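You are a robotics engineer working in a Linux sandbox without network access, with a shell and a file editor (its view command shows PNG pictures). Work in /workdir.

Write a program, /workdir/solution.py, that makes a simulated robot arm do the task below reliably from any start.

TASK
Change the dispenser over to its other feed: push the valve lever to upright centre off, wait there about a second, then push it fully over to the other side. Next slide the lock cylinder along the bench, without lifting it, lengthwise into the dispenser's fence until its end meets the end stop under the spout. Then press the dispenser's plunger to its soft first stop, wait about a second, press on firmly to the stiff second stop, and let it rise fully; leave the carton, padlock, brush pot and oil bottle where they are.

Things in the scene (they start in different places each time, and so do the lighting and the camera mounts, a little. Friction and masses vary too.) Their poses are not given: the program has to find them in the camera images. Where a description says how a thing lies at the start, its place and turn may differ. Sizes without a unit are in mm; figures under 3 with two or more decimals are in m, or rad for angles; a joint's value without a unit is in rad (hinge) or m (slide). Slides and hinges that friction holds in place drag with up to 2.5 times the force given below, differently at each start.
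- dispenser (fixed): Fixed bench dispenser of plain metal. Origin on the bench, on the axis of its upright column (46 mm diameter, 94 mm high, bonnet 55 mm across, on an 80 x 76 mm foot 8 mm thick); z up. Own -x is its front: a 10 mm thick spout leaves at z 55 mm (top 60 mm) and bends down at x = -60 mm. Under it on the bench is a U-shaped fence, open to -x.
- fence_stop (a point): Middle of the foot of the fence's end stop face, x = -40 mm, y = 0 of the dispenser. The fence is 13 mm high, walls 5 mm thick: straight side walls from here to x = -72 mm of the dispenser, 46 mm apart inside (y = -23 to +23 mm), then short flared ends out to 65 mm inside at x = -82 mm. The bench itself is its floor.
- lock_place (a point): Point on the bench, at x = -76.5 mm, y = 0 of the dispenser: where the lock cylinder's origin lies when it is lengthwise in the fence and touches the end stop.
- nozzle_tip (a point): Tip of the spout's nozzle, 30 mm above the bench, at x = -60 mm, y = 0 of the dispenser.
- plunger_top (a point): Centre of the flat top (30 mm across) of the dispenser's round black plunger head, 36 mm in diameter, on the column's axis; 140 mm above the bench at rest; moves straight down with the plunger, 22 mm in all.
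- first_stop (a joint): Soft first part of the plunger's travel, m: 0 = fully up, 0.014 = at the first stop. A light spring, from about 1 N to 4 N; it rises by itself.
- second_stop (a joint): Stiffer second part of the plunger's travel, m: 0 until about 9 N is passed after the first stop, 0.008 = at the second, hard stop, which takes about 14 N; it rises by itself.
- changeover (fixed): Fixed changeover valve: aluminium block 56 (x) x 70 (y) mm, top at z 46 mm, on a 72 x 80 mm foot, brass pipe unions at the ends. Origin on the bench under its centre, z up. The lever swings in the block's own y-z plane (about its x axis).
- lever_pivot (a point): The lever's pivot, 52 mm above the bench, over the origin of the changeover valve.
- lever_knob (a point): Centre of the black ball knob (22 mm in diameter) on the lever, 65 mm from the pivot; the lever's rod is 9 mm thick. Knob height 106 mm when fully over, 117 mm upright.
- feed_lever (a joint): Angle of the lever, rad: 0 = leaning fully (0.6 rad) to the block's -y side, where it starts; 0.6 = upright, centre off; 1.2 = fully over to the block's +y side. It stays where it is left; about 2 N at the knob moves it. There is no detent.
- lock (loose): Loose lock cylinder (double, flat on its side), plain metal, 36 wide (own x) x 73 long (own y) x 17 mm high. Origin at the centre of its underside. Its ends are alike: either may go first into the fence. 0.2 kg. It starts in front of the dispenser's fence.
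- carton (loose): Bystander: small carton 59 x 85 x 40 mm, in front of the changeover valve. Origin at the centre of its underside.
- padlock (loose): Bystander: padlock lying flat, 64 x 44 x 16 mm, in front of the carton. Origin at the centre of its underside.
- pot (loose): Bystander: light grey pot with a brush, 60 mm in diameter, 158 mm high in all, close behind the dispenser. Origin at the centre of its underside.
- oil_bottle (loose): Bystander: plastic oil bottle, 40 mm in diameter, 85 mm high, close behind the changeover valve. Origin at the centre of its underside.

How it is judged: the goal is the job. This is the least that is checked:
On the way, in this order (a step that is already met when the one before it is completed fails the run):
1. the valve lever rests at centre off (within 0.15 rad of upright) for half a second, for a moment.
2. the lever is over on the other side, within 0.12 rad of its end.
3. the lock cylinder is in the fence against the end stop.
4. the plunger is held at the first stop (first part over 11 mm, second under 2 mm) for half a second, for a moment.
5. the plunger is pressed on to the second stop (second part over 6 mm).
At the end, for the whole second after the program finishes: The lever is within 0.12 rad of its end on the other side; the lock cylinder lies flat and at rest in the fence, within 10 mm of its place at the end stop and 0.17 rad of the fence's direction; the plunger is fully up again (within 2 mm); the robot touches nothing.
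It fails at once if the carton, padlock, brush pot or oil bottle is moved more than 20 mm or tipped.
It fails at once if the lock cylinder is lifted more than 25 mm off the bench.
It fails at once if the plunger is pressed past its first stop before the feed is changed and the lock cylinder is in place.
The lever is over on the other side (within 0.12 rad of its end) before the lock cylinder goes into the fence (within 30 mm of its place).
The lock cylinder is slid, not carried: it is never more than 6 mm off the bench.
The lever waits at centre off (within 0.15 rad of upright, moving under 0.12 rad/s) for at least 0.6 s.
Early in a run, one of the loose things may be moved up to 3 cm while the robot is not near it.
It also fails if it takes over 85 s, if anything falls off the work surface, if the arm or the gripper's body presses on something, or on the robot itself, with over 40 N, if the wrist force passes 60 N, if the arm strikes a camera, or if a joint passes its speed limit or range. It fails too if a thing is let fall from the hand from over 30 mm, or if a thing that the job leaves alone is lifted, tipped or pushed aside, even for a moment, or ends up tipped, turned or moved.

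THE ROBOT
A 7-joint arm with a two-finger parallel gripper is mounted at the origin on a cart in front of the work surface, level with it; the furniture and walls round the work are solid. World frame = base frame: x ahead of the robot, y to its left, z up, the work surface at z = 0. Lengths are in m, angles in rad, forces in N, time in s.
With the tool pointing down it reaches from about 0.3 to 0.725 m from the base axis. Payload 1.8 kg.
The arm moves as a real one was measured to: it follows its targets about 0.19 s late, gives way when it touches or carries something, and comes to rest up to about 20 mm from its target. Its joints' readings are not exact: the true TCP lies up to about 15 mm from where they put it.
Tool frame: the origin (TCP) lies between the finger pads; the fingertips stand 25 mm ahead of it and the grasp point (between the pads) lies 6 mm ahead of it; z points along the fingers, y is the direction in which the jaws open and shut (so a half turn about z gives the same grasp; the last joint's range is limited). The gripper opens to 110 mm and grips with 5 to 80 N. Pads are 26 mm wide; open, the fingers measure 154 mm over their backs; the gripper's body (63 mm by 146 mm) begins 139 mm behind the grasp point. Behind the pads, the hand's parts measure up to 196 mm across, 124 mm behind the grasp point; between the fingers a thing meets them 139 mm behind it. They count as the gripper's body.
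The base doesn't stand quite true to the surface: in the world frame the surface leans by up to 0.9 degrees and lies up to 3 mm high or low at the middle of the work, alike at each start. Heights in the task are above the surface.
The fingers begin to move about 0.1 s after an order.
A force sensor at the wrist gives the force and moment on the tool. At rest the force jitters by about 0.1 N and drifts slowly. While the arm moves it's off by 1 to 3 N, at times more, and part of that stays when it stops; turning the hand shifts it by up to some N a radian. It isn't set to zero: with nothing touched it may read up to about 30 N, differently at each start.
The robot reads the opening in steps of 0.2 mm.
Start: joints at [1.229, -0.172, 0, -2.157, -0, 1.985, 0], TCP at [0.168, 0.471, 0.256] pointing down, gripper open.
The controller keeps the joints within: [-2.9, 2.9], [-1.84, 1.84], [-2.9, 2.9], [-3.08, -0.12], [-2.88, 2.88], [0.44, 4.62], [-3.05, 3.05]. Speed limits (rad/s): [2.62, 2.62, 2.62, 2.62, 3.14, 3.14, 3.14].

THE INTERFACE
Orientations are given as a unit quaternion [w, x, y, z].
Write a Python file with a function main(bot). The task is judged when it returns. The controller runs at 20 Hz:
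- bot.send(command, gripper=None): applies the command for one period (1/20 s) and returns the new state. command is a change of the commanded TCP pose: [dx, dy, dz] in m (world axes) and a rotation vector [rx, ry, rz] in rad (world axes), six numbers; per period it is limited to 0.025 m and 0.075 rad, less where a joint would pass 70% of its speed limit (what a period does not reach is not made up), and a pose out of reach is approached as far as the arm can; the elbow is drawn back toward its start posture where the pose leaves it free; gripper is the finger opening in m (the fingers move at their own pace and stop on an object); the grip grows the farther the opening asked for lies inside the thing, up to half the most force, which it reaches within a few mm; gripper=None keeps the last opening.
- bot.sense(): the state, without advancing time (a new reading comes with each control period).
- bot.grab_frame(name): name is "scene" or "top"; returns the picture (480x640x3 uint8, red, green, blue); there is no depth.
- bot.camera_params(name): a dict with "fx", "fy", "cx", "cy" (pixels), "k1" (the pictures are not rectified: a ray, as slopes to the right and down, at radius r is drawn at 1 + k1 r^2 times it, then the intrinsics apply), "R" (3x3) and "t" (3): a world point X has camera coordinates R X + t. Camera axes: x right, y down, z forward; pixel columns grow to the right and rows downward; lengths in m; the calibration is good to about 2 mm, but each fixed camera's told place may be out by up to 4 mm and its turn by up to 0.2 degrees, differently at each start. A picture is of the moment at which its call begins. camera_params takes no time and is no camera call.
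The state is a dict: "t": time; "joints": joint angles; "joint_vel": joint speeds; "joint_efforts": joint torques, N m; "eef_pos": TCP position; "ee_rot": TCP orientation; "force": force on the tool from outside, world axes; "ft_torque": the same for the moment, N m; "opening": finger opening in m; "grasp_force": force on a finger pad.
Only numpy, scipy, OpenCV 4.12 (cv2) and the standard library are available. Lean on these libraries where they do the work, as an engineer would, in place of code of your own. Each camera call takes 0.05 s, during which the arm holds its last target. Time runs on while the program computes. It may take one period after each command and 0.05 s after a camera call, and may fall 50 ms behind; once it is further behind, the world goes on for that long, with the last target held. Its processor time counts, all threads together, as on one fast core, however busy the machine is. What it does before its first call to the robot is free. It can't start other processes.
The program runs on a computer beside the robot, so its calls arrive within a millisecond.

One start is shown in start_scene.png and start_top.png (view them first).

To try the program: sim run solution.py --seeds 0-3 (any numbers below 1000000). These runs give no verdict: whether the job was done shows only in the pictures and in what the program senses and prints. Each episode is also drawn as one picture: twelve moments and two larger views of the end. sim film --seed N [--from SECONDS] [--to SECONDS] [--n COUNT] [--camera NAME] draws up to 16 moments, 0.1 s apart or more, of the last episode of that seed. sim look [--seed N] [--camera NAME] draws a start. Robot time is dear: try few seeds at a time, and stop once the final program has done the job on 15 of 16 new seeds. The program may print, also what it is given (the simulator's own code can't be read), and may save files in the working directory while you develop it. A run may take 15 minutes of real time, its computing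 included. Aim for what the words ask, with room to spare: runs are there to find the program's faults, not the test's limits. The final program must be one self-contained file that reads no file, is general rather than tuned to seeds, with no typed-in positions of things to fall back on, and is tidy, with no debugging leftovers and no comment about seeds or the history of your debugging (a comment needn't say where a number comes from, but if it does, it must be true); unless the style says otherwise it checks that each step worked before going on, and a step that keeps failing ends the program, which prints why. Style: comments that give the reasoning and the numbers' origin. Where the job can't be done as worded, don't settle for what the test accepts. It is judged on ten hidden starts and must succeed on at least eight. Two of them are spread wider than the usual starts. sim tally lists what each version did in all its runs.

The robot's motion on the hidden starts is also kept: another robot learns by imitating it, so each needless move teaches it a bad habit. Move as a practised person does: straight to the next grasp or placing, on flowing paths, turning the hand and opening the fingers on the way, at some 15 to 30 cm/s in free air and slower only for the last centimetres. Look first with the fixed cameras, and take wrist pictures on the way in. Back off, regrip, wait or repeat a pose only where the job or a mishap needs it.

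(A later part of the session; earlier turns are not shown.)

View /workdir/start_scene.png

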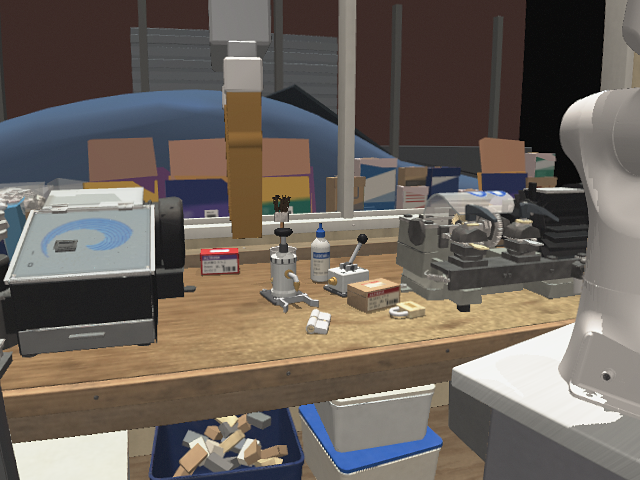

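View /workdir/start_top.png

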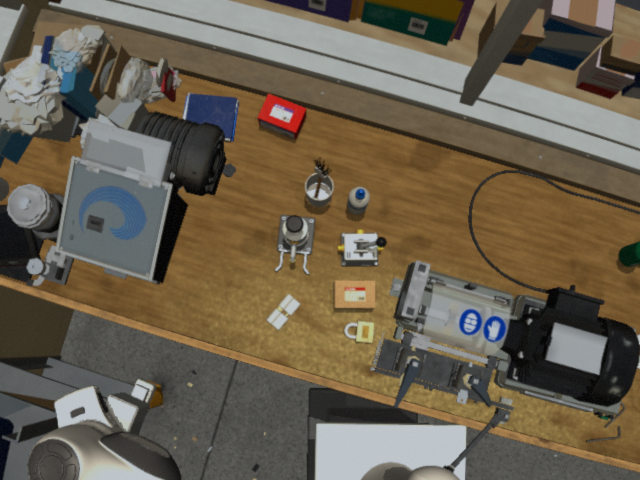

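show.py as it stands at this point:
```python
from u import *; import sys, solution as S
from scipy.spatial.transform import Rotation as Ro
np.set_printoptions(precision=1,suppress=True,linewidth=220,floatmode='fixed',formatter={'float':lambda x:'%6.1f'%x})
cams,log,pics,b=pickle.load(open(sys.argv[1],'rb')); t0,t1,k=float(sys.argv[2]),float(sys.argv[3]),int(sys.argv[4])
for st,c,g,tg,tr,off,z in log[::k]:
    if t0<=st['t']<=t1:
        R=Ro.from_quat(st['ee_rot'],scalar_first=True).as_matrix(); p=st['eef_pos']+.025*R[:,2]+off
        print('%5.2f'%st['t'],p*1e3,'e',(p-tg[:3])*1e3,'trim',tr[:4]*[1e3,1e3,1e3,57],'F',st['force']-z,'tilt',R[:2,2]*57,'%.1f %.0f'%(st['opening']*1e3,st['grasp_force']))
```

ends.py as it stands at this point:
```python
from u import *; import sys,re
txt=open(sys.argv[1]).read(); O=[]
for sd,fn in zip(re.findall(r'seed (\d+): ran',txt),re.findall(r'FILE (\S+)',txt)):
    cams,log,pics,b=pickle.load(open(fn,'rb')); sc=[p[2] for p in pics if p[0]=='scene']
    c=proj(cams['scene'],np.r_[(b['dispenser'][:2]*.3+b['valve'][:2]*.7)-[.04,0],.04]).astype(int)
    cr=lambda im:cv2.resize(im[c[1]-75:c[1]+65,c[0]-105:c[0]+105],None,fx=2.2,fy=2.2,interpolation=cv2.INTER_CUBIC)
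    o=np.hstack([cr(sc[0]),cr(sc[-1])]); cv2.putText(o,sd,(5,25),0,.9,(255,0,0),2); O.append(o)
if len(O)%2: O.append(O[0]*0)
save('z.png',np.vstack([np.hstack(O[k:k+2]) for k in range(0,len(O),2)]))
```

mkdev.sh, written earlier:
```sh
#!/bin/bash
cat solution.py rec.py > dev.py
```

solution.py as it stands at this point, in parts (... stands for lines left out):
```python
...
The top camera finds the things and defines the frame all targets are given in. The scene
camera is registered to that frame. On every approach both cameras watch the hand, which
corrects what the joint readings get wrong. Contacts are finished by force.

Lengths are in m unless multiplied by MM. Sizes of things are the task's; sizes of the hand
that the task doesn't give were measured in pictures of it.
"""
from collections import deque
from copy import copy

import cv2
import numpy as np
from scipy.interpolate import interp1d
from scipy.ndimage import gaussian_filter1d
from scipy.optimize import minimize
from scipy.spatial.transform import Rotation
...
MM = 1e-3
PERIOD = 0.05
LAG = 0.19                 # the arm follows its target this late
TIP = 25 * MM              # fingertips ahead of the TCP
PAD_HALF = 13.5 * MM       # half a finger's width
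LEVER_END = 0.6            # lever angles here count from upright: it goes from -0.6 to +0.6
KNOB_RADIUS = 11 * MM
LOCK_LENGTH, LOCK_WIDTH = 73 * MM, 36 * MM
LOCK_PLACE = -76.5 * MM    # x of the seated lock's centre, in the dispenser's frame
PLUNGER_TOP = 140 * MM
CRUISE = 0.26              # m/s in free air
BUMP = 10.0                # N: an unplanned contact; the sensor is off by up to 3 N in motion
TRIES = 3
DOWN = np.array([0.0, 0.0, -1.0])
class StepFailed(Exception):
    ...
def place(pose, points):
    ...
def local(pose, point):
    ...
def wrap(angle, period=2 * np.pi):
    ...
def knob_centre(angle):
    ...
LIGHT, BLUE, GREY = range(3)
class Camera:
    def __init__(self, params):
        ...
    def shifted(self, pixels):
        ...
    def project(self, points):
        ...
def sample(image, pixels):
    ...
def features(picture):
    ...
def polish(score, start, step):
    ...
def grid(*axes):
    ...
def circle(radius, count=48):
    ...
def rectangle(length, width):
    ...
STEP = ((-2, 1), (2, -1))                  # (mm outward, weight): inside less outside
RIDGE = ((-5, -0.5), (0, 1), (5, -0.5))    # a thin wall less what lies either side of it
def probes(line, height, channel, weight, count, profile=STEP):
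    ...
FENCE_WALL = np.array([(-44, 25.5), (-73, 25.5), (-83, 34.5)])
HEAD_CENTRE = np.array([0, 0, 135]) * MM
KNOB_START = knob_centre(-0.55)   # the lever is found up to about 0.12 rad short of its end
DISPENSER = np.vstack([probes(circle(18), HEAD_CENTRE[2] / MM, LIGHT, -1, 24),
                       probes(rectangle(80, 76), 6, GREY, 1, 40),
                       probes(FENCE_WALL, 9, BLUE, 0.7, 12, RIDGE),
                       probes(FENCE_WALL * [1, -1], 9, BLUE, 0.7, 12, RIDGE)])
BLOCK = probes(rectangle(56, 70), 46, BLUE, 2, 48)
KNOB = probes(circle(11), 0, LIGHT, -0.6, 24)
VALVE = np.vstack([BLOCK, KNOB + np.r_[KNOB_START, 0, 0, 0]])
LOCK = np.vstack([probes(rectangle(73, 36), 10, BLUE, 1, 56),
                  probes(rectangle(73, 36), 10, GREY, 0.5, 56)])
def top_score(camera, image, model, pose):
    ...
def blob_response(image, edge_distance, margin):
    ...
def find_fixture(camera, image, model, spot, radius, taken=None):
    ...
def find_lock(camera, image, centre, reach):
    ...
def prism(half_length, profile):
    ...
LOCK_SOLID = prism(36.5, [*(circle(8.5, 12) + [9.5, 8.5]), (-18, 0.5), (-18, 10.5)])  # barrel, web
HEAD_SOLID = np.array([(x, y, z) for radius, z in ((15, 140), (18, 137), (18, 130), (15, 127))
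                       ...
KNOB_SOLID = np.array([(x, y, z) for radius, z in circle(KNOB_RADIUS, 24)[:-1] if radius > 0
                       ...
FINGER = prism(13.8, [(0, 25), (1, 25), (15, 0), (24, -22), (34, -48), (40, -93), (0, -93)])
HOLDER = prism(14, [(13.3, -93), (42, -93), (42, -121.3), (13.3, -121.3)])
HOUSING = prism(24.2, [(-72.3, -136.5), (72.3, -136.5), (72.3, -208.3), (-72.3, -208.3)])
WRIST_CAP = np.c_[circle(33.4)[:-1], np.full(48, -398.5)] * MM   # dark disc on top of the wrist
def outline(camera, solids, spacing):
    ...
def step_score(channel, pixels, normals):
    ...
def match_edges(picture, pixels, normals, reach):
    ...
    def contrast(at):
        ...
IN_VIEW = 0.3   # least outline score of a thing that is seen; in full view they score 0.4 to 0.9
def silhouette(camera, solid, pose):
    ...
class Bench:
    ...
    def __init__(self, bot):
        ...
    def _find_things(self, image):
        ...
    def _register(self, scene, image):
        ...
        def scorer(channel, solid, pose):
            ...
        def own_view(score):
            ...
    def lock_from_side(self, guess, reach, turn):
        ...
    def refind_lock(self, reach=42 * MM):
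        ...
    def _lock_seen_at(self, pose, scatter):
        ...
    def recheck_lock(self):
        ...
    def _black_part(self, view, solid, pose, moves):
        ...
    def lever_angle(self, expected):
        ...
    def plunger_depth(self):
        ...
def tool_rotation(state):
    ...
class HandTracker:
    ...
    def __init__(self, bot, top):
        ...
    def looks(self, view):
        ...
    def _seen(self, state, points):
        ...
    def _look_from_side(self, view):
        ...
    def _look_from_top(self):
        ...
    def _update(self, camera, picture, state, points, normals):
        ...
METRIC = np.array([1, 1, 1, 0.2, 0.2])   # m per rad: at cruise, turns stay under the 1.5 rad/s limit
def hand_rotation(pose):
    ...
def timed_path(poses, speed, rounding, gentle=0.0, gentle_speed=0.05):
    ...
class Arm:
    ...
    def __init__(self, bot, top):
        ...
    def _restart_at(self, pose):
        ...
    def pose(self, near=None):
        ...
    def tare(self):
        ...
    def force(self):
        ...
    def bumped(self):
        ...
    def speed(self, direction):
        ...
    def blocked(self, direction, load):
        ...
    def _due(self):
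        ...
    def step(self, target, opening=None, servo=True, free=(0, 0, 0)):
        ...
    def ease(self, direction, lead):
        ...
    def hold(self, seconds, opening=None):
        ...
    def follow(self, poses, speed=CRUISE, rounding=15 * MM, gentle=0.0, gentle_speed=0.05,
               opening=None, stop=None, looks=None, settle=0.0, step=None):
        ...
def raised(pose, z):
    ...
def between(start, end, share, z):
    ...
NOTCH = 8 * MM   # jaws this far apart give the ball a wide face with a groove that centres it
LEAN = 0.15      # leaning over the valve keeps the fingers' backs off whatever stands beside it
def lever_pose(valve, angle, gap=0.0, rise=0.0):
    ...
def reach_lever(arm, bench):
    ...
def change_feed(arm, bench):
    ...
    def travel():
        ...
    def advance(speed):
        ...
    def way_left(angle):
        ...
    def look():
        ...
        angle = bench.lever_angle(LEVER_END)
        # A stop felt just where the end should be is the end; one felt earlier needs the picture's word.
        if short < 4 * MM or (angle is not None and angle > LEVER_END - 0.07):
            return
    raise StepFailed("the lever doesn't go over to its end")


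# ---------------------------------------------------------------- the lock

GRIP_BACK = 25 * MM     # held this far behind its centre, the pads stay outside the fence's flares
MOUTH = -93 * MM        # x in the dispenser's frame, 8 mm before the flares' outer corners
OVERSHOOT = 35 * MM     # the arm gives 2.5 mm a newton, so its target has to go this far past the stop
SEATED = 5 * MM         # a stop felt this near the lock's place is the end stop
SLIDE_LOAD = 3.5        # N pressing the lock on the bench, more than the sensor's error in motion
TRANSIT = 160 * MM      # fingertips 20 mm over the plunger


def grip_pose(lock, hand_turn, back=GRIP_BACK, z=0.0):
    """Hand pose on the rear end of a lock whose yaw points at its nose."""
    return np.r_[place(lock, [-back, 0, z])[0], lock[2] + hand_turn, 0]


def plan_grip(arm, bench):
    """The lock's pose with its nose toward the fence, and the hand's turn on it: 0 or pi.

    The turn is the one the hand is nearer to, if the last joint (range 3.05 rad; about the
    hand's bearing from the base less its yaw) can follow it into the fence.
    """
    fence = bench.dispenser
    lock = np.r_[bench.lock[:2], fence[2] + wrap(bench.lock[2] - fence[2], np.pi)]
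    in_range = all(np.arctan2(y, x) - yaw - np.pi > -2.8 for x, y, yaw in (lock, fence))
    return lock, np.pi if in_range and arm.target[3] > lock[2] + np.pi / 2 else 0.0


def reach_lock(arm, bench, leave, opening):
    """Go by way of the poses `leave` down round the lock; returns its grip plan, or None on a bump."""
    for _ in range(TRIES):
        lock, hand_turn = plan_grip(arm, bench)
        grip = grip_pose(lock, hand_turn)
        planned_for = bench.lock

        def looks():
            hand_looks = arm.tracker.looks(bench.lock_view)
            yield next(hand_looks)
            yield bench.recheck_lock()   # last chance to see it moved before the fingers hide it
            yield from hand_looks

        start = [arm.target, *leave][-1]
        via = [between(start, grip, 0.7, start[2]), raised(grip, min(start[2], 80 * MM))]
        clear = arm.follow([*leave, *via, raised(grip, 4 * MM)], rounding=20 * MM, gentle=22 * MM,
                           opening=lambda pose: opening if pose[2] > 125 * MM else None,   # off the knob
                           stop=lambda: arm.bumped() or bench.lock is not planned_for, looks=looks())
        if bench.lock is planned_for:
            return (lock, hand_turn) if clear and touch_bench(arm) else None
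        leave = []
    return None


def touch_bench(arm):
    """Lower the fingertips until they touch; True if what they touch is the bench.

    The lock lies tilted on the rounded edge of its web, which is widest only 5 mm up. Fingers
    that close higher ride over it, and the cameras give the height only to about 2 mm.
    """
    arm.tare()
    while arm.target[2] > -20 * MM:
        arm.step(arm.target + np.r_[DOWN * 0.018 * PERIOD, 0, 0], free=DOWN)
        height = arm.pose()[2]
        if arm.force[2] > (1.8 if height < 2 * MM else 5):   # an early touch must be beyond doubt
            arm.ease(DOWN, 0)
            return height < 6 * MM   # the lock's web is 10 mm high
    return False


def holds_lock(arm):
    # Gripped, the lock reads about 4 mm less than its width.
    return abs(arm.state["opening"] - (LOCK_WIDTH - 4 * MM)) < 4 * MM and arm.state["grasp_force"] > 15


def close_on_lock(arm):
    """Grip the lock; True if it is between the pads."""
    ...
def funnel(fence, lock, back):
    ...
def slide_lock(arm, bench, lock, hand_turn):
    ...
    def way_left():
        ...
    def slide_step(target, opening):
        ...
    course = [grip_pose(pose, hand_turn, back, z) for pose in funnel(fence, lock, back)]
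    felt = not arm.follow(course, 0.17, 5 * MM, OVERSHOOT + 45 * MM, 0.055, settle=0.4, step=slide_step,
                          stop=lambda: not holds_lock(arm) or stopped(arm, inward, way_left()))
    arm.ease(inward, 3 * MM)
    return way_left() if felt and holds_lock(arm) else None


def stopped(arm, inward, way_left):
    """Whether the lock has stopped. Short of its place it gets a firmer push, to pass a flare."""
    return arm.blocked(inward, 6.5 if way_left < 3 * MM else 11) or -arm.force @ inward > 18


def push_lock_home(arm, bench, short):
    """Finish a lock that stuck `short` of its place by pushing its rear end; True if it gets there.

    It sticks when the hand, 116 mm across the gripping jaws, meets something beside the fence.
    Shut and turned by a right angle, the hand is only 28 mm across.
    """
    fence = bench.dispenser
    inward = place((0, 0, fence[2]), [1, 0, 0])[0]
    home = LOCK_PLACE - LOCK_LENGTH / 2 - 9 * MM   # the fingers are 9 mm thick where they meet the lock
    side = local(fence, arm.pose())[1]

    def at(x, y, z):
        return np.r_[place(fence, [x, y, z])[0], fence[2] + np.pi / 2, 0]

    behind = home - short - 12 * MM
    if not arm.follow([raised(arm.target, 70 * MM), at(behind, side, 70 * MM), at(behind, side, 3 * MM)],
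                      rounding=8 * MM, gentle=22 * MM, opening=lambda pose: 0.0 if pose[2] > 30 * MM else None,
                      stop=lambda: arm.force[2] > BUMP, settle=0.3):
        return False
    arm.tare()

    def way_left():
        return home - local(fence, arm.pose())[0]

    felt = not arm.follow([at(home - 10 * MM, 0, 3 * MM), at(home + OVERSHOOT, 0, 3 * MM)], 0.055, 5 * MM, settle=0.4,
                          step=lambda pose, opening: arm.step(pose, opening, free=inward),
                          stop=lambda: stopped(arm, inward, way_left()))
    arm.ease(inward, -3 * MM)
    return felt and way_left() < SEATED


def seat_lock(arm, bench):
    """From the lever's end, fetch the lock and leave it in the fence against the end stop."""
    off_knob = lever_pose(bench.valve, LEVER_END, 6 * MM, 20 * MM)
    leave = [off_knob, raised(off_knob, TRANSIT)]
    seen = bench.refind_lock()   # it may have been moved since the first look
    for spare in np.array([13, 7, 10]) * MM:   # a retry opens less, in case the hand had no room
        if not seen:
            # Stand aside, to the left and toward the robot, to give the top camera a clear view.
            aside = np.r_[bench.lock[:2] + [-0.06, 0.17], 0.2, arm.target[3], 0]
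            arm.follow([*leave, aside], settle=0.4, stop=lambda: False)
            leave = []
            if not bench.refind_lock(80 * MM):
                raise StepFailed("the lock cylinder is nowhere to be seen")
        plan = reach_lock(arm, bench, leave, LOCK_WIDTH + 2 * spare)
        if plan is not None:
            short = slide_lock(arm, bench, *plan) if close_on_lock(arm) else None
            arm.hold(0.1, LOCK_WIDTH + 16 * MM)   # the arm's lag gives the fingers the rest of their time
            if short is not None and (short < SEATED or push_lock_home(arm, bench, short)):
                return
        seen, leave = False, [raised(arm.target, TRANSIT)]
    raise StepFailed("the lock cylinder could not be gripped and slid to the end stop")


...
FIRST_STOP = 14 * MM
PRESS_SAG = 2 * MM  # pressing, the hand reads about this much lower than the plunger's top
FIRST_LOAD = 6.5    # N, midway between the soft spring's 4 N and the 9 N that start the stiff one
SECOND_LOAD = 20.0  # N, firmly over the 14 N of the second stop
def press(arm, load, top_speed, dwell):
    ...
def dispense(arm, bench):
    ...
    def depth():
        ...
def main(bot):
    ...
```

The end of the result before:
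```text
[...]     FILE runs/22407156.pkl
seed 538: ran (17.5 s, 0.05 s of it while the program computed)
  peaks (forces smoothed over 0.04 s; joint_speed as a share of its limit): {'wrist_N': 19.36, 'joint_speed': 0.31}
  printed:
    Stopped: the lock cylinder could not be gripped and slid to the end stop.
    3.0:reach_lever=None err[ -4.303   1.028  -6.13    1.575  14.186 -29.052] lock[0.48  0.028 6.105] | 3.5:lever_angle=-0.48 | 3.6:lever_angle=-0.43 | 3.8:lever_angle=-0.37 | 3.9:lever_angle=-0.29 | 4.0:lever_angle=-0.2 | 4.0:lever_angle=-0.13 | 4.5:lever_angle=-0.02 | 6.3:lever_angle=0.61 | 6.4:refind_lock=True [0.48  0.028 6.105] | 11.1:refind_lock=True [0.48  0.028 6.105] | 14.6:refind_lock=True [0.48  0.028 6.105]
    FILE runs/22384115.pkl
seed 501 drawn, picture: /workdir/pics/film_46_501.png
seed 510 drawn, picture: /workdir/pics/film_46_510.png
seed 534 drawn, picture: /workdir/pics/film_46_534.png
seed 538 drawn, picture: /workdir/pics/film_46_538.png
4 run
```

```bash
cd /workdir; python3 show.py runs/22384115.pkl 7.6 9.3 2; cat > e8.py <<'E'
exec(open('ed.py').read())
rep("from collections import deque","from collections import deque, namedtuple")
sect("# ---------------------------------------------------------------- the lock","def touch_bench",'''# ---------------------------------------------------------------- the lock

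MOUTH = -93 * MM        # x in the dispenser's frame, 8 mm before the flares' outer corners
OVERSHOOT = 35 * MM     # the arm gives 2.5 mm a newton, so its target has to go this far past the stop
SEATED = 5 * MM         # a stop felt this near the lock's place is the end stop
SLIDE_LOAD = 3.5        # N pressing the lock on the bench, more than the sensor's error in motion
TRANSIT = 160 * MM      # fingertips 20 mm over the plunger

# A way to hold the lock: the hand's turn on it, how far behind its centre, its size between the
# pads, and the room left on either side of it as the fingers come down.
Grip = namedtuple("Grip", "turn back size spare")
# Held by the sides, 25 mm back, it goes all the way in with the pads still outside the flares.
SIDE_GRIP = Grip(0.0, 25 * MM, LOCK_WIDTH, 13 * MM)
# That takes 146 mm across the fingers' holders. Where there is less room, the hand turns its
# 28 mm side that way and holds the lock by its ends, which only serves to line it up.
END_GRIP = Grip(np.pi / 2, 0.0, LOCK_LENGTH, 10 * MM)


def grip_pose(lock, grip, z=0.0):
    """Hand pose on a lock whose yaw points at its nose."""
    return np.r_[place(lock, [-grip.back, 0, z])[0], lock[2] + grip.turn, 0]


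def plan_grip(arm, bench, grip):
    """The lock's pose with its nose toward the fence, and the grip, given a half turn if that is nearer.

    The last joint (range 3.05 rad; about the hand's bearing from the base less its yaw) must be
    able to follow the lock into the fence.
    """
    fence = bench.dispenser
    lock = np.r_[bench.lock[:2], fence[2] + wrap(bench.lock[2] - fence[2], np.pi)]
    other = grip.turn + np.pi
    in_range = all(np.arctan2(y, x) - yaw - other > -2.7 for x, y, yaw in (lock, fence))
    nearer = arm.target[3] > lock[2] + other - np.pi / 2
    return lock, grip._replace(turn=other) if in_range and nearer else grip


def reach_lock(arm, bench, leave, grip):
    """Go by way of the poses `leave` down round the lock; returns its grip plan, or None on a bump."""
    for _ in range(TRIES):
        plan = plan_grip(arm, bench, grip)
        goal = grip_pose(*plan, 4 * MM)
        planned_for = bench.lock

        def looks():
            hand_looks = arm.tracker.looks(bench.lock_view)
            yield next(hand_looks)
            yield bench.recheck_lock()   # last chance to see it moved before the fingers hide it
            yield from hand_looks

        def opening(pose):
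            return grip.size + 2 * grip.spare if pose[2] > 125 * MM else None   # once above the knob

        def stop():
            # What is met on the way up can only be the contact that is being left.
            return (arm.target[2] < arm.due[2] and arm.bumped()) or bench.lock is not planned_for

        start = [arm.target, *leave][-1]
        via = [between(start, goal, 0.7, start[2]), raised(goal, min(start[2], 80 * MM))]
        clear = arm.follow([*leave, *via, goal], rounding=20 * MM, gentle=22 * MM,
                           opening=opening, stop=stop, looks=looks())
        if bench.lock is planned_for:
            return plan if clear and touch_bench(arm) else None
        leave = []
    return None


''')
sect("def holds_lock","def stopped",'''def holds_lock(arm, grip):
    # Gripped, the lock reads up to 5 mm less than its size.
    return -8 * MM < arm.state["opening"] - grip.size < 2 * MM and arm.state["grasp_force"] > 15


def close_on_lock(arm, grip):
    """Grip the lock; True if it is between the pads."""
    # Run the fingers in to just outside it, then on gently, so that it is centred and not struck.
    for opening in grip.size + np.arange(4, -13, -4) * MM:
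        arm.step(arm.target, opening, free=DOWN)
    for _ in range(10):
        arm.step(arm.target, servo=False)
        if arm.state["grasp_force"] > 30:
            break
    return holds_lock(arm, grip)


def funnel(fence, lock, back):
    """Poses that take a lock, held `back` behind its centre, into the fence and against its stop.

    The nose is on the fence's axis before it comes to the flares. The held end comes in later,
    on a slope of up to 0.3, which they allow: so the hand keeps to the side where it found room.
    """
    reach = LOCK_LENGTH / 2 + back
    stop = LOCK_PLACE + LOCK_LENGTH / 2
    nose_x, nose_y = local(fence, place(lock, [LOCK_LENGTH / 2, 0, 0])[0])
    askew = reach * np.sin(lock[2] - fence[2])
    held_y = nose_y - askew
    # To that end the lock is turned by no more than 10 mm beyond the turn it has.
    mouth_y = np.median([0, held_y, np.sign(held_y) * 10 * MM - askew])
    mouth_y = np.clip(mouth_y, -0.3 * (stop - MOUTH), 0.3 * (stop - MOUTH))
    course = [(MOUTH + (nose_x - MOUTH) * rest, nose_y * rest ** 1.5, mouth_y + (held_y - mouth_y) * rest)
              for rest in np.linspace(0.9, 0, 10)]
    poses = []
    for x, y, tail_y in [*course, (stop, 0, 0), (stop + OVERSHOOT, 0, 0)]:
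        turn = np.arcsin(np.clip((y - tail_y) / reach, -1, 1))
        centre = [x - LOCK_LENGTH / 2 * np.cos(turn), y - LOCK_LENGTH / 2 * np.sin(turn), 0]
        poses.append(np.r_[place(fence, centre)[0, :2], fence[2] + turn])
    return poses


def slide_lock(arm, fence, lock, grip):
    """Slide the held lock as far into the fence as the grip lets it go.

    Returns how far short of its place it then is, or None if it was lost or missed the end stop.
    """
    inward, sideways = place((0, 0, fence[2]), np.eye(3)[:2])
    ceiling = arm.pose()[2] + 2.5 * MM   # the bench's lean makes 1.6 mm in 10 cm at most
    yielded = 0.0
    if grip.size == LOCK_WIDTH:
        grip = grip._replace(back=-local(lock, arm.pose())[0])   # where the hand has in fact taken hold
        course = funnel(fence, lock, grip.back)
    else:   # the front finger, 28 mm thick at the spout's height, has to stay clear of the nozzle
        course = [np.r_[place(fence, [-147 * MM, 0, 0])[0, :2], fence[2]]]

    def way_left():
        return LOCK_PLACE - grip.back - local(fence, arm.pose())[0]

    def slide_step(target, opening):
        nonlocal yielded
        # Height is governed by force, so the lock stays on the bench whatever its lean.
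        lift = np.clip(2.5 * MM * (arm.force[2] - SLIDE_LOAD), -0.012, 0.012)
        arm.trim[2] += PERIOD * (lift if arm.pose()[2] < ceiling else min(lift, 0))
        if way_left() < 44 * MM:   # the nose is between the flares: yield to their guidance
            push = arm.force @ sideways
            yielded += PERIOD * 8 * MM * (push - np.clip(push, -3, 3))
        gliding = way_left() > 10 * MM and np.linalg.norm(arm.force[:2]) < 5   # else the trim would wind up
        arm.step(target + np.r_[yielded * sideways, 0, 0], opening, gliding, free=DOWN)

    arm.follow([grip_pose(pose, grip, arm.target[2]) for pose in course], 0.17, 5 * MM,
               gentle=OVERSHOOT + 45 * MM, gentle_speed=0.055, settle=0.6, step=slide_step,
               stop=lambda: not holds_lock(arm, grip) or stopped(arm, inward, way_left()))
    arm.ease(inward, 3 * MM)
    return way_left() if holds_lock(arm, grip) and way_left() > -12 * MM else None


''')
rep('''def push_lock_home(arm, bench, short):
    """Finish a lock that stuck `short` of its place by pushing its rear end; True if it gets there.

    It sticks when the hand, 116 mm across the gripping jaws, meets something beside the fence.
    Shut and turned by a right angle, the hand is only 28 mm across.
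    """
    fence = bench.dispenser
''','''def push_lock_home(arm, fence, short):
    """Push a lined-up lock, let go `short` of its place, on from behind; True if it gets there.

    The fingers are shut and turn their narrow side to whatever stands beside the fence.
    """
''')
sect("    for spare in np.array","    raise StepFailed(\"the lock cylinder could not",'''    grip = SIDE_GRIP
    for _ in range(TRIES):
        if not seen:
            # Stand aside, to the left and toward the robot, to give the top camera a clear view.
            aside = np.r_[bench.lock[:2] + [-0.06, 0.17], 0.2, arm.target[3], 0]
            arm.follow([*leave, aside], settle=0.4, stop=lambda: False)
            leave = []
            if not bench.refind_lock(80 * MM):
                raise StepFailed("the lock cylinder is nowhere to be seen")
        plan = reach_lock(arm, bench, leave, grip)
        if plan is not None:
            short = slide_lock(arm, bench.dispenser, *plan) if close_on_lock(arm, grip) else None
            arm.hold(0.1, grip.size + 16 * MM)   # the arm's lag gives the fingers the rest of their time
            if short is not None and (short < SEATED or push_lock_home(arm, bench.dispenser, short)):
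                return
        # A bump above the lock's 17 mm has left it untouched, and means the hand had no room.
        seen = plan is None and arm.pose()[2] > 20 * MM
        if seen:
            grip = END_GRIP if grip is SIDE_GRIP else SIDE_GRIP
        leave = [raised(arm.target, TRANSIT)]
''')
done()
E
python3 e8.py; ./mkdev.sh; sim run dev.py --seeds 538,0 | tee o3.txt
```

```text
 7.60 [ 521.2  194.8  159.1] e [  15.2   24.2   -0.9] trim [  -5.2    2.8    3.0    0.9] F [  -0.2   -0.3   -0.1] tilt [  -3.0   -6.2] 62.0 0
 7.70 [ 514.1  180.4  158.8] e [  12.5   22.1   -1.2] trim [  -5.6    3.0    3.1    0.9] F [   0.3   -0.3   -0.3] tilt [  -3.7   -5.7] 62.0 0
 7.80 [ 508.1  167.5  159.3] e [  11.0   21.6   -0.7] trim [  -5.8    3.3    3.1    0.8] F [  -0.0    0.6   -0.5] tilt [  -4.1   -5.0] 62.0 0
 7.90 [ 502.8  155.3  160.0] e [  10.2   21.7   -0.0] trim [  -5.9    3.6    3.2    0.8] F [  -0.6    0.1    0.5] tilt [  -4.1   -4.3] 62.0 0
 8.00 [ 497.7  143.2  160.5] e [   9.6   21.9    0.5] trim [  -6.0    3.8    3.2    0.7] F [   0.6    0.0    0.3] tilt [  -4.0   -3.7] 62.0 0
 8.15 [ 490.8  125.9  161.8] e [   9.7   23.7    4.6] trim [  -6.0    4.1    3.1    0.7] F [   0.5    0.8    0.7] tilt [  -3.6   -2.8] 62.0 0
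 8.30 [ 483.9  108.6  159.8] e [  10.1   26.4   19.6] trim [  -6.0    4.4    3.1    0.6] F [  -0.5    0.9   -0.1] tilt [  -3.1   -2.1] 62.0 0
 8.40 [ 479.1   96.9  154.6] e [  10.2   28.3   30.7] trim [  -5.9    4.6    3.3    0.4] F [   1.1   -0.4    1.3] tilt [  -2.6   -1.6] 62.0 0
 8.55 [ 470.3   76.9  134.9] e [   8.7   28.4   36.1] trim [  -5.8    4.7    3.4    0.3] F [  -0.3    1.0    0.9] tilt [  -2.1   -1.0] 62.0 0
 8.70 [ 461.5   57.3  107.9] e [   4.8   22.2   37.0] trim [  -5.7    4.7    3.4    0.2] F [   0.1    0.2   -0.4] tilt [  -1.6   -0.6] 62.0 0
 8.80 [ 454.8   46.5   91.2] e [  -1.1   13.6   40.9] trim [  -5.4    4.4    3.5    0.0] F [  -0.1   -0.5    0.1] tilt [  -1.3   -0.5] 62.0 0
 8.95 [ 458.1   47.1   74.7] e [   2.3   14.5   44.9] trim [  -5.1    3.3    3.4   -0.2] F [   0.1    7.5   13.9] tilt [   0.6    0.1] 62.0 7
 9.05 [ 462.2   50.6   69.8] e [   6.2   17.3   16.5] trim [  -5.6    0.6    0.6   -0.5] F [   1.2    8.4   15.1] tilt [   1.5    0.2] 62.0 8
 9.15 [ 462.7   51.3   68.9] e [   6.7   18.0    6.6] trim [  -6.9   -2.9   -3.0   -0.7] F [   2.6    7.6    9.4] tilt [   1.5    0.2] 62.0 7
 9.25 [ 463.0   51.1   69.2] e [   6.9   17.8   -8.0] trim [  -8.2   -6.4   -5.2   -0.9] F [   3.4    9.2    5.6] tilt [   1.6    0.2] 62.0 6
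seed 538: ran (25.93 s, 0.08 s of it while the program computed)
  peaks (forces smoothed over 0.04 s; joint_speed as a share of its limit): {'wrist_N': 19.59, 'joint_speed': 0.41}
  printed:
    3.1:reach_lever=None err[ -4.161   0.972  -6.078   1.743  14.194 -28.982] lock[0.48  0.028 6.105] | 3.6:lever_angle=-0.47 | 3.7:lever_angle=-0.43 | 3.8:lever_angle=-0.36 | 3.9:lever_angle=-0.29 | 4.0:lever_angle=-0.2 | 4.1:lever_angle=-0.13 | 4.5:lever_angle=-0.02 | 6.4:lever_angle=0.62 | 6.5:refind_lock=True [0.48  0.028 6.105] | 12.4:touch_bench=True z1.0 | 12.7:close_on_lock=True 69.7 | 13.8:slide_lock=0.068 [-144.266    2.03 ] | 22.4:press=True z-15.2 F6.6 | 22.4:plunger_depth=0.014 | 23.4:press=True z-24.3 F18.9 | 24.5:plunger_depth=0.0
    FILE runs/22609513.pkl
seed 0: ran (21.0 s, 0.05 s of it while the program computed)
  peaks (forces smoothed over 0.04 s; joint_speed as a share of its limit): {'wrist_N': 19.83, 'joint_speed': 0.39}
  printed:
    2.9:reach_lever=None err[ -2.346   0.568  -5.279  -0.153  12.719 -22.863] lock[0.414 0.111 5.198] | 3.5:lever_angle=-0.44 | 3.5:lever_angle=-0.38 | 3.6:lever_angle=-0.3 | 3.8:lever_angle=-0.24 | 3.9:lever_angle=-0.17 | 4.2:lever_angle=-0.07 | 6.2:lever_angle=0.61 | 6.3:refind_lock=True [0.414 0.111 5.198] | 10.3:touch_bench=True z-1.1 | 10.6:close_on_lock=True 31.5 | 13.1:slide_lock=-0.0 [-101.208    1.594] | 17.4:press=True z-15.3 F6.8 | 17.5:plunger_depth=0.014 | 18.5:press=True z-24.4 F19.0 | 19.6:plunger_depth=0.0
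    FILE runs/22601830.pkl
seed 0 drawn, picture: /workdir/pics/film_48_0.png
seed 538 drawn, picture: /workdir/pics/film_48_538.png
2 run
```

```bash
cd /workdir && cat -n solution.py | sed -n 1,480p
```

```bash
cd /workdir && cat -n solution.py | sed -n 481,1000p
```

```bash
cd /workdir && python3 ends.py o3.txt; cat o3.txt; cat rec.py mkdev.sh ed.py; sim tally
```

```text
     1	"""Change a dispenser's feed, slide a lock cylinder into its fence, press its plunger.
     2	
     3	The top camera finds the things and defines the frame all targets are given in. The scene
     4	camera is registered to that frame. On every approach both cameras watch the hand, which
     5	corrects what the joint readings get wrong. Contacts are finished by force.
     6	
     7	Lengths are in m unless multiplied by MM. Sizes of things are the task's; sizes of the hand
     8	that the task doesn't give were measured in pictures of it.
     9	"""
    10	from collections import deque, namedtuple
    11	from copy import copy
    12	
    13	import cv2
    14	import numpy as np
    15	from scipy.interpolate import interp1d
    16	from scipy.ndimage import gaussian_filter1d
    17	from scipy.optimize import minimize
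    18	from scipy.spatial.transform import Rotation
    19	
    20	cv2.setNumThreads(1)  # processor time of all threads counts, so more of them gain nothing
    21	
    22	MM = 1e-3
    23	PERIOD = 0.05
    24	LAG = 0.19                 # the arm follows its target this late
    25	TIP = 25 * MM              # fingertips ahead of the TCP
    26	PAD_HALF = 13.5 * MM       # half a finger's width
    27	
    28	LEVER_END = 0.6            # lever angles here count from upright: it goes from -0.6 to +0.6
    29	KNOB_RADIUS = 11 * MM
    30	LOCK_LENGTH, LOCK_WIDTH = 73 * MM, 36 * MM
    31	LOCK_PLACE = -76.5 * MM    # x of the seated lock's centre, in the dispenser's frame
    32	PLUNGER_TOP = 140 * MM
    33	
    34	CRUISE = 0.26              # m/s in free air
    35	BUMP = 10.0                # N: an unplanned contact; the sensor is off by up to 3 N in motion
    36	TRIES = 3
    37	DOWN = np.array([0.0, 0.0, -1.0])
    38	
    39	
    40	class StepFailed(Exception):
    41	    """A step can't be done; the message says why."""
    42	
    43	
    44	def place(pose, points):
    45	    """World coordinates of points given in a frame (x, y, yaw) on the bench; poses may be stacked."""
    46	    x, y, yaw = (np.asarray(pose)[..., i, None] for i in range(3))
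    47	    px, py, pz = np.atleast_2d(points).T
    48	    c, s = np.cos(yaw), np.sin(yaw)
    49	    return np.stack([x + c * px - s * py, y + s * px + c * py, pz + 0 * x], -1)
    50	
    51	
    52	def local(pose, point):
    53	    """x and y of a world point in a frame (x, y, yaw) on the bench."""
    54	    return place((0, 0, -pose[2]), [*(point[:2] - pose[:2]), 0])[0, :2]
    55	
    56	
    57	def wrap(angle, period=2 * np.pi):
    58	    return (angle + period / 2) % period - period / 2
    59	
    60	
    61	def knob_centre(angle):
    62	    """The knob in the valve's frame: 65 mm from a pivot 52 mm above the bench."""
    63	    return np.stack([0 * angle, 65 * np.sin(angle), 52 + 65 * np.cos(angle)], -1) * MM
    64	
    65	
    66	# ---------------------------------------------------------------- pictures
    67	
    68	LIGHT, BLUE, GREY = range(3)
    69	
    70	
    71	class Camera:
    72	    def __init__(self, params):
    73	        self.R, self.t, self.k1 = np.array(params["R"]), np.array(params["t"]), params["k1"]
    74	        self.focal = np.array([params["fx"], params["fy"]])
    75	        self.centre = np.array([params["cx"], params["cy"]])
    76	
    77	    def shifted(self, pixels):
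    78	        camera = copy(self)
    79	        camera.centre = self.centre + pixels
    80	        return camera
    81	
    82	    def project(self, points):
    83	        p = points @ self.R.T + self.t
    84	        ray = p[..., :2] / p[..., 2:]
    85	        return ray * (1 + self.k1 * (ray * ray).sum(-1, keepdims=True)) * self.focal + self.centre
    86	
    87	
    88	def sample(image, pixels):
    89	    """Bilinear image values at an array of pixel positions."""
    90	    pixels = np.asarray(pixels, np.float32)
    91	    values = cv2.remap(image, pixels.reshape(-1, *pixels.shape[-2:]), None, cv2.INTER_LINEAR,
    92	                       borderMode=cv2.BORDER_REPLICATE)
    93	    return values.reshape(pixels.shape[:-1] + image.shape[2:])
    94	
    95	
    96	def features(picture):
    97	    """Three channels whose steps hardly change with the light.
    98	
    99	    LIGHT (log) is low only on black parts, BLUE (log) is high only on bright metal, and GREY is
   100	    1 on anything colourless and 0 on the wood, which has about half as much blue as red.
   101	    """
   102	    r, _, b = cv2.split(cv2.GaussianBlur(picture.astype(np.float32), (0, 0), 0.6))
   103	    grey = np.clip(((b + 4) / (r + 4) - 0.55) / 0.25, 0, 1)
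   104	    return cv2.merge([np.log(np.maximum(r, b) + 25), np.log(b + 40), grey])
   105	
   106	
   107	def polish(score, start, step):
   108	    """Climb from a grid search's best point; returns the point and its score."""
   109	    n = len(start)
   110	    best = minimize(lambda u: -score(start + u * step), np.zeros(n), method="Nelder-Mead",
   111	                    options=dict(initial_simplex=np.vstack([np.zeros(n), np.eye(n)]),
   112	                                 xatol=0.08, fatol=0.01, maxfev=70))
   113	    return start + best.x * step, -best.fun
   114	
   115	
   116	def grid(*axes):
   117	    return np.stack(np.meshgrid(*axes, indexing="ij"), -1)
   118	
   119	
   120	def circle(radius, count=48):
   121	    angle = np.linspace(0, 2 * np.pi, count + 1)
   122	    return radius * np.c_[np.cos(angle), np.sin(angle)]
   123	
   124	
   125	def rectangle(length, width):
   126	    return np.array([(-1, -1), (1, -1), (1, 1), (-1, 1), (-1, -1)]) * [length / 2, width / 2]
   127	
   128	
   129	# ---------------------------------------------------------------- things, seen from the top
   130	
   131	STEP = ((-2, 1), (2, -1))                  # (mm outward, weight): inside less outside
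   132	RIDGE = ((-5, -0.5), (0, 1), (5, -0.5))    # a thin wall less what lies either side of it
   133	
   134	
   135	def probes(line, height, channel, weight, count, profile=STEP):
   136	    """Rows (x, y, z, a weight per channel) that sum the contrast across a line given in mm."""
   137	    length = np.r_[0, np.cumsum(np.linalg.norm(np.diff(line, axis=0), axis=1))]
   138	    at = interp1d(length, line, axis=0)
   139	    s = (np.arange(count) + 0.5) / count * length[-1]
   140	    along = at(s + 0.01) - at(s - 0.01)
   141	    outward = along[:, ::-1] * [1, -1] / np.linalg.norm(along, axis=1, keepdims=True)
   142	    return np.vstack([np.c_[(at(s) + offset * outward) * MM, np.full(count, height * MM),
   143	                            np.tile(np.eye(3)[channel] * share * weight / count, (count, 1))]
   144	                      for offset, share in profile])
   145	
   146	
   147	FENCE_WALL = np.array([(-44, 25.5), (-73, 25.5), (-83, 34.5)])
   148	HEAD_CENTRE = np.array([0, 0, 135]) * MM
   149	KNOB_START = knob_centre(-0.55)   # the lever is found up to about 0.12 rad short of its end
   150	DISPENSER = np.vstack([probes(circle(18), HEAD_CENTRE[2] / MM, LIGHT, -1, 24),
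   151	                       probes(rectangle(80, 76), 6, GREY, 1, 40),
   152	                       probes(FENCE_WALL, 9, BLUE, 0.7, 12, RIDGE),
   153	                       probes(FENCE_WALL * [1, -1], 9, BLUE, 0.7, 12, RIDGE)])
   154	BLOCK = probes(rectangle(56, 70), 46, BLUE, 2, 48)
   155	KNOB = probes(circle(11), 0, LIGHT, -0.6, 24)
   156	VALVE = np.vstack([BLOCK, KNOB + np.r_[KNOB_START, 0, 0, 0]])
   157	LOCK = np.vstack([probes(rectangle(73, 36), 10, BLUE, 1, 56),
   158	                  probes(rectangle(73, 36), 10, GREY, 0.5, 56)])
   159	
   160	
   161	def top_score(camera, image, model, pose):
   162	    return (sample(image, camera.project(place(pose, model[:, :3]))) * model[:, 3:]).sum((-1, -2))
   163	
   164	
   165	def blob_response(image, edge_distance, margin):
   166	    """Mean inside a shape less the mean in a band round it, wherever the shape fits in the image."""
   167	    inside = edge_distance < 0
   168	    band = (edge_distance > 0) & (edge_distance < margin)
   169	    return cv2.matchTemplate(image, np.float32(inside / inside.sum() - band / band.sum()), cv2.TM_CCORR)
   170	
   171	
   172	def find_fixture(camera, image, model, spot, radius, taken=None):
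   173	    """Pose and score of a fixture that carries a round black part at `spot`.
   174	
   175	    Every dark disc of that size within the arm's reach is a candidate, unless it lies on the
   176	    fixture already found at `taken`; the whole model then picks the candidate and its turn.
   177	    """
   178	    cell = 2 * MM
   179	    plane = grid(np.arange(0.25, 0.85, cell), np.arange(-0.35, 0.65, cell), [spot[2]])[:, :, 0]
   180	    kernel = np.arange(-13, 14) * cell
   181	    darkness = -blob_response(sample(image[..., LIGHT].copy(), camera.project(plane)),
   182	                              np.hypot(kernel[:, None], kernel) - radius, 6 * MM)
   183	    plane = plane[13:-13, 13:-13]
   184	    peak = darkness == cv2.dilate(darkness, np.ones((11, 11)))
   185	    if taken is not None:
   186	        peak &= np.linalg.norm(plane[..., :2] - taken[:2], axis=-1) > 55 * MM
   187	    discs = plane[peak][np.argsort(-darkness[peak])[:25]] * [1, 1, 0]
   188	    turns = grid([0], [0], np.arange(-1.5, 1.5, 0.06)).reshape(-1, 3)
   189	    poses = discs[:, None] + turns - place(turns, spot)[:, 0] * [1, 1, 0]
   190	    scores = top_score(camera, image, model, poses)
   191	    return max((polish(lambda pose: top_score(camera, image, model, pose),
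   192	                       poses[i, scores[i].argmax()], [cell, cell, 0.04])
   193	                for i in np.argsort(-scores.max(1))[:3]), key=lambda fit: fit[1])
   194	
   195	
   196	def find_lock(camera, image, centre, reach):
   197	    """Pose and score of the best lock-sized patch of bright metal within `reach` of `centre`."""
   198	    cell, border = 2 * MM, 24   # the border, in cells, holds half the lock and the band round it
   199	    span = np.arange(-round(reach / cell) - border, round(reach / cell) + border + 1) * cell
   200	    plane = grid(centre[0] + span, centre[1] + span, [10 * MM])[:, :, 0]
   201	    metal = sample(image, camera.project(plane)) @ np.float32([0, 1, 0.5])
   202	    inner = np.s_[border:-border, border:-border]
   203	    x, y = np.mgrid[-border:border + 1, -border:border + 1] * cell
   204	    found = []
   205	    for yaw in np.arange(0, np.pi, np.pi / 18):
   206	        c, s = np.cos(yaw), np.sin(yaw)
   207	        distance = np.maximum(abs(c * x + s * y) - LOCK_LENGTH / 2, abs(c * y - s * x) - LOCK_WIDTH / 2)
   208	        response = blob_response(metal, distance, 7 * MM)
   209	        found.append((response.max(), *plane[inner].reshape(-1, 3)[response.argmax(), :2], yaw))
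   210	    return polish(lambda pose: top_score(camera, image, LOCK, pose),
   211	                  np.array(max(found)[1:]), [cell, cell, 0.06])
   212	
   213	
   214	# ---------------------------------------------------------------- outlines of convex solids
   215	
   216	def prism(half_length, profile):
   217	    """Corners of a (y, z) profile in mm, drawn out along x."""
   218	    return np.array([(x, y, z) for x in (-half_length, half_length) for y, z in profile]) * MM
   219	
   220	
   221	LOCK_SOLID = prism(36.5, [*(circle(8.5, 12) + [9.5, 8.5]), (-18, 0.5), (-18, 10.5)])  # barrel, web
   222	HEAD_SOLID = np.array([(x, y, z) for radius, z in ((15, 140), (18, 137), (18, 130), (15, 127))
   223	                       for x, y in circle(radius, 16)]) * MM
   224	KNOB_SOLID = np.array([(x, y, z) for radius, z in circle(KNOB_RADIUS, 24)[:-1] if radius > 0
   225	                       for x, y in circle(radius, 24)])
   226	# The hand in the tool frame; finger and holder are those of the +y side with the jaws shut.
   227	FINGER = prism(13.8, [(0, 25), (1, 25), (15, 0), (24, -22), (34, -48), (40, -93), (0, -93)])
   228	HOLDER = prism(14, [(13.3, -93), (42, -93), (42, -121.3), (13.3, -121.3)])
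   229	HOUSING = prism(24.2, [(-72.3, -136.5), (72.3, -136.5), (72.3, -208.3), (-72.3, -208.3)])
   230	WRIST_CAP = np.c_[circle(33.4)[:-1], np.full(48, -398.5)] * MM   # dark disc on top of the wrist
   231	
   232	
   233	def outline(camera, solids, spacing):
   234	    """World points on the joint outline of convex solids, and its outward normals in the picture."""
   235	    hulls = []
   236	    for corners in solids:
   237	        pixels = camera.project(corners)
   238	        ring = cv2.convexHull(pixels.astype(np.float32), returnPoints=False)[:, 0]
   239	        ring = np.r_[ring, ring[0]]
   240	        sides = np.diff(pixels[ring], axis=0)
   241	        lengths = np.linalg.norm(sides, axis=1) + 1e-9
   242	        normals = sides[:, ::-1] * [1, -1] / lengths[:, None]
   243	        hulls.append((corners[ring], np.r_[0, np.cumsum(lengths)], normals,
   244	                      (pixels[ring[:-1]] * normals).sum(1)))
   245	    points, directions = [], []
   246	    for hull in hulls:
   247	        corners, length, normals, _ = hull
   248	        s = np.arange(spacing / 2, length[-1], spacing)
   249	        on_edge = np.stack([np.interp(s, length, axis) for axis in corners.T], -1)
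   250	        outward = normals[np.searchsorted(length, s) - 1]
   251	        beside = camera.project(on_edge) + 2 * outward
   252	        free = np.ones(len(s), bool)
   253	        for other in hulls:
   254	            if other is not hull:
   255	                free &= (beside @ other[2].T - other[3]).max(1) > 0
   256	        points.append(on_edge[free])
   257	        directions.append(outward[free])
   258	    return np.vstack(points), np.vstack(directions)
   259	
   260	
   261	def step_score(channel, pixels, normals):
   262	    """Mean of inside less outside along an outline; outlines may be stacked."""
   263	    return (sample(channel, pixels - normals) - sample(channel, pixels + normals)).mean(-1)
   264	
   265	
   266	def match_edges(picture, pixels, normals, reach):
   267	    """How far along its normal each outline point lies from the picture's edge, and which have one.
   268	
   269	    The outline is first shifted as a whole, by up to `reach` pixels, so that single points
   270	    don't settle on edges of the background.
   271	    """
   272	    image = picture.astype(np.float32)
   273	
   274	    def contrast(at):
   275	        step = sample(image, at + 0.7 * normals) - sample(image, at - 0.7 * normals)
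   276	        return np.sqrt(np.einsum("...c,...c", step, step))
   277	
   278	    span = np.arange(-reach, reach + 1)
   279	    shifts = grid(span, span).reshape(-1, 1, 2)
   280	    shift = shifts[np.minimum(contrast(pixels + shifts), 30).mean(1).argmax(), 0]
   281	    offsets = np.linspace(-2, 2, 17)
   282	    profile = contrast(pixels + shift + offsets[:, None, None] * normals)
   283	    peak = np.maximum(profile - 0.6 * profile.max(0), 0) + 1e-9
   284	    found = (profile.max(0) > 15) & (abs(offsets[profile.argmax(0)]) < 2)   # noise is 2 grey levels
   285	    return normals @ shift + offsets @ peak / peak.sum(0), found
   286	
   287	
   288	# ---------------------------------------------------------------- where things are
   289	
   290	IN_VIEW = 0.3   # least outline score of a thing that is seen; in full view they score 0.4 to 0.9
   291	
   292	
   293	def silhouette(camera, solid, pose):
   294	    points, normals = outline(camera, [place(pose, solid)], 1.5)
   295	    return camera.project(points), normals
   296	
   297	
   298	class Bench:
   299	    """Poses (x, y, yaw) of the dispenser, the valve and the lock, and the lever's first angle."""
   300	
   301	    def __init__(self, bot):
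   302	        self.bot = bot
   303	        self.top = Camera(bot.camera_params("top"))
   304	        for _ in range(TRIES):
   305	            missing = self._find_things(features(bot.grab_frame("top")))
   306	            if not missing:
   307	                break
   308	        else:
   309	            raise StepFailed(f"the top camera doesn't show the {missing}")
   310	        self._register(Camera(bot.camera_params("scene")), features(bot.grab_frame("scene")))
   311	
   312	    def _find_things(self, image):
   313	        """Returns the name of a thing that wasn't found, if there is one.
   314	
   315	        Each limit is about 60% of the score the thing usually gets.
   316	        """
   317	        self.dispenser, score = find_fixture(self.top, image, DISPENSER, HEAD_CENTRE, 18 * MM)
   318	        if score < 1.1:
   319	            return "dispenser"
   320	        valve, score = find_fixture(self.top, image, VALVE, KNOB_START, KNOB_RADIUS, self.dispenser)
   321	        if score < 0.75:
   322	            return "valve"
   323	        self.valve, _ = polish(lambda pose: top_score(self.top, image, BLOCK, pose), valve, [MM, MM, 0.02])
   324	        self.lever_start = max(np.arange(-LEVER_END, -0.3, 0.01), key=lambda angle: top_score(
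   325	            self.top, image, KNOB + np.r_[knob_centre(angle), 0, 0, 0], self.valve))
   326	        before_fence = place(self.dispenser, [-0.17, 0, 0])[0]
   327	        self.lock, self.lock_top_score = find_lock(self.top, image, before_fence, 0.09)
   328	        return "lock cylinder" if self.lock_top_score < 0.5 else None
   329	
   330	    def _register(self, scene, image):
   331	        """Shift the scene camera's picture until it shows things where the top camera put them.
   332	
   333	        The cameras' told poses disagree by several pixels, and the bench's lean adds one or two
   334	        that differ from thing to thing. So a common shift is found first, which survives one
   335	        thing being hidden, and then one for each thing that is in view.
   336	        """
   337	        black, grey = -image[..., LIGHT], image[..., GREY].copy()
   338	
   339	        def scorer(channel, solid, pose):
   340	            pixels, normals = silhouette(scene, solid, pose)
   341	            return lambda shift: step_score(channel, pixels + shift[..., None, :], normals)
   342	
   343	        def own_view(score):
   344	            near = common + grid(np.arange(-3, 4), np.arange(-3, 4)).reshape(-1, 2)
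   345	            shift, quality = polish(score, near[score(near).argmax()], 0.5)
   346	            return scene.shifted(shift if quality > IN_VIEW else common), quality
   347	
   348	        knob = scorer(black, KNOB_SOLID + knob_centre(self.lever_start), self.valve)
   349	        head = scorer(black, HEAD_SOLID, self.dispenser)
   350	        lock = scorer(grey, LOCK_SOLID, self.lock)
   351	        shifts = grid(np.arange(-8., 9), np.arange(-8., 9)).reshape(-1, 2)
   352	        common = shifts[(knob(shifts) + head(shifts) + lock(shifts)).argmax()]
   353	        self.lever_view, _ = own_view(knob)
   354	        self.plunger_view, quality = own_view(head)
   355	        self.plunger_registered = quality > IN_VIEW
   356	        # The top camera can't tell on which side the lock's barrel lies; its side outline does.
   357	        self.lock_view, self.lock_side_score, self.lock = max(
   358	            ((*own_view(scorer(grey, LOCK_SOLID, pose)), pose)
   359	             for pose in (self.lock, self.lock + [0, 0, np.pi])), key=lambda fit: fit[1])
   360	
   361	    def lock_from_side(self, guess, reach, turn):
   362	        """The lock's pose near `guess` in the scene camera, and its score as a share of the first look's."""
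   363	        grey = features(self.bot.grab_frame("scene"))[..., GREY].copy()
   364	        view = self.lock_view
   365	        span = np.arange(-reach, reach + 1e-6, 3 * MM)
   366	        moves = grid(span, span, [0]).reshape(-1, 3)
   367	        centre = np.r_[guess[:2], 8 * MM]
   368	        shifts = view.project(centre + moves) - view.project(centre)
   369	        found = []
   370	        for yaw in np.arange(-turn, turn + 1e-6, 0.1):
   371	            pixels, normals = silhouette(view, LOCK_SOLID, guess + [0, 0, yaw])
   372	            scores = step_score(grey, pixels[::2] + shifts[:, None], normals[::2])
   373	            found.append((scores.max(), *(guess + moves[scores.argmax()] + [0, 0, yaw])))
   374	        pose, score = polish(lambda pose: step_score(grey, *silhouette(view, LOCK_SOLID, pose)),
   375	                             np.array(max(found)[1:]), [2 * MM, 2 * MM, 0.05])
   376	        return pose, score / self.lock_side_score
   377	
   378	    def refind_lock(self, reach=42 * MM):
   379	        """Update the lock's pose: from the top if the arm leaves it in view, else from the side."""
   380	        pose, score = find_lock(self.top, features(self.bot.grab_frame("top")), self.lock, reach)
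   381	        if score > 0.8 * self.lock_top_score:
   382	            return self._lock_seen_at(pose, 1.5 * MM)
   383	        pose, share = self.lock_from_side(self.lock, reach, 0.5)
   384	        return share > 0.6 and self._lock_seen_at(pose, 4 * MM)
   385	
   386	    def _lock_seen_at(self, pose, scatter):
   387	        """Adopt the pose if it moves the lock's centre or its ends by more than the camera's scatter."""
   388	        change = np.r_[(pose - self.lock)[:2], wrap(pose[2] - self.lock[2], np.pi)]
   389	        if np.linalg.norm(change * [1, 1, LOCK_LENGTH / 2]) > scatter:
   390	            self.lock = self.lock + change
   391	        return True
   392	
   393	    def recheck_lock(self):
   394	        """A quick look from the side; only if the lock isn't where it was is it searched for."""
   395	        pose, share = self.lock_from_side(self.lock, 15 * MM, 0)
   396	        if share < 0.6 or np.linalg.norm((pose - self.lock)[:2]) > 5 * MM:
   397	            self.refind_lock()
   398	
   399	    def _black_part(self, view, solid, pose, moves):
   400	        """Index of the move, in the thing's frame, that puts a black part where it is seen; None if unseen."""
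   401	        black = -features(self.bot.grab_frame("scene"))[..., LIGHT]
   402	        pixels, normals = silhouette(view, solid, pose)
   403	        centre = solid.mean(0)
   404	        shifts = view.project(place(pose, centre + moves)) - view.project(place(pose, centre))
   405	        scores = step_score(black, pixels + shifts[:, None], normals)
   406	        return scores.argmax() if scores.max() > IN_VIEW else None
   407	
   408	    def lever_angle(self, expected):
   409	        """The lever's angle as the scene camera sees it, or None if the knob is hidden.
   410	
   411	        Where the knob passes the plunger's head in the picture, the two can't be told apart.
   412	        """
   413	        angles = np.linspace(-0.7, 0.7, 141)
   414	        head = np.float32(silhouette(self.plunger_view, HEAD_SOLID, self.dispenser)[0])
   415	        knobs = self.lever_view.project(place(self.valve, knob_centre(angles)))
   416	        clear = np.array([cv2.pointPolygonTest(head, tuple(knob), True) < -4 for knob in knobs])   # pixels
   417	        if not clear[abs(angles - expected) < 0.06].all():
   418	            return None
   419	        upright = knob_centre(0.0)
   420	        i = self._black_part(self.lever_view, KNOB_SOLID + upright, self.valve, knob_centre(angles[clear]) - upright)
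   421	        return None if i is None else angles[clear][i]
   422	
   423	    def plunger_depth(self):
   424	        """How far the plunger is down as the scene camera sees it, or None if it is or was hidden."""
   425	        if not self.plunger_registered:
   426	            return None
   427	        depths = np.arange(-5, 27, 0.5) * MM
   428	        i = self._black_part(self.plunger_view, HEAD_SOLID, self.dispenser, depths[:, None] * DOWN)
   429	        return None if i is None else depths[i]
   430	
   431	
   432	# ---------------------------------------------------------------- where the hand really is
   433	
   434	def tool_rotation(state):
   435	    return Rotation.from_quat(state["ee_rot"], scalar_first=True)
   436	
   437	
   438	class HandTracker:
   439	    """Kalman filter for the shift and the small turn from the hand as read to the hand as seen.
   440	
   441	    The scene camera sees the hand's outline, which fixes it across its line of sight; the top
   442	    camera sees the cap on the wrist, which fixes it along that line.
   443	    """
   444	
   445	    def __init__(self, bot, top):
   446	        self.bot, self.top = bot, top
   447	        self.error = np.zeros(6)
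   448	        self.last_position = bot.sense()["eef_pos"]
   449	        self.covariance = np.diag([8 * MM] * 3 + [0.012] * 3) ** 2   # the TCP is up to 15 mm off
   450	
   451	    def looks(self, view):
   452	        """Endless series of looks, one picture each, for one approach."""
   453	        while True:
   454	            yield self._look_from_side(view)
   455	            yield self._look_from_top()
   456	            yield self._look_from_side(view)
   457	
   458	    def _seen(self, state, points):
   459	        turn = Rotation.from_rotvec(self.error[3:]) * tool_rotation(state)
   460	        return turn.apply(points) + state["eef_pos"] + self.error[:3]
   461	
   462	    def _look_from_side(self, view):
   463	        state = self.bot.sense()
   464	        picture = self.bot.grab_frame("scene")
   465	        jaw = [0, state["opening"] / 2, 0]
   466	        solids = [(part + jaw) * [1, side, 1] for part in (FINGER, HOLDER) for side in (1, -1)] + [HOUSING]
   467	        points, normals = outline(view, [self._seen(state, solid) for solid in solids], 4)
   468	        self._update(view, picture, state, points, normals)
   469	
   470	    def _look_from_top(self):
   471	        state = self.bot.sense()
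   472	        picture = self.bot.grab_frame("top")
   473	        points = self._seen(state, WRIST_CAP)
   474	        outward = self.top.project(points) - self.top.project(points.mean(0))
   475	        self._update(self.top, picture, state, points, outward / np.linalg.norm(outward, axis=1)[:, None])
   476	
   477	    def _update(self, camera, picture, state, points, normals):
   478	        # The error changes with the posture, by some 3 mm in 10 cm, so older pictures count for less.
   479	        moved = np.linalg.norm(state["eef_pos"] - self.last_position) + 0.01
   480	        self.last_position = state["eef_pos"]
```

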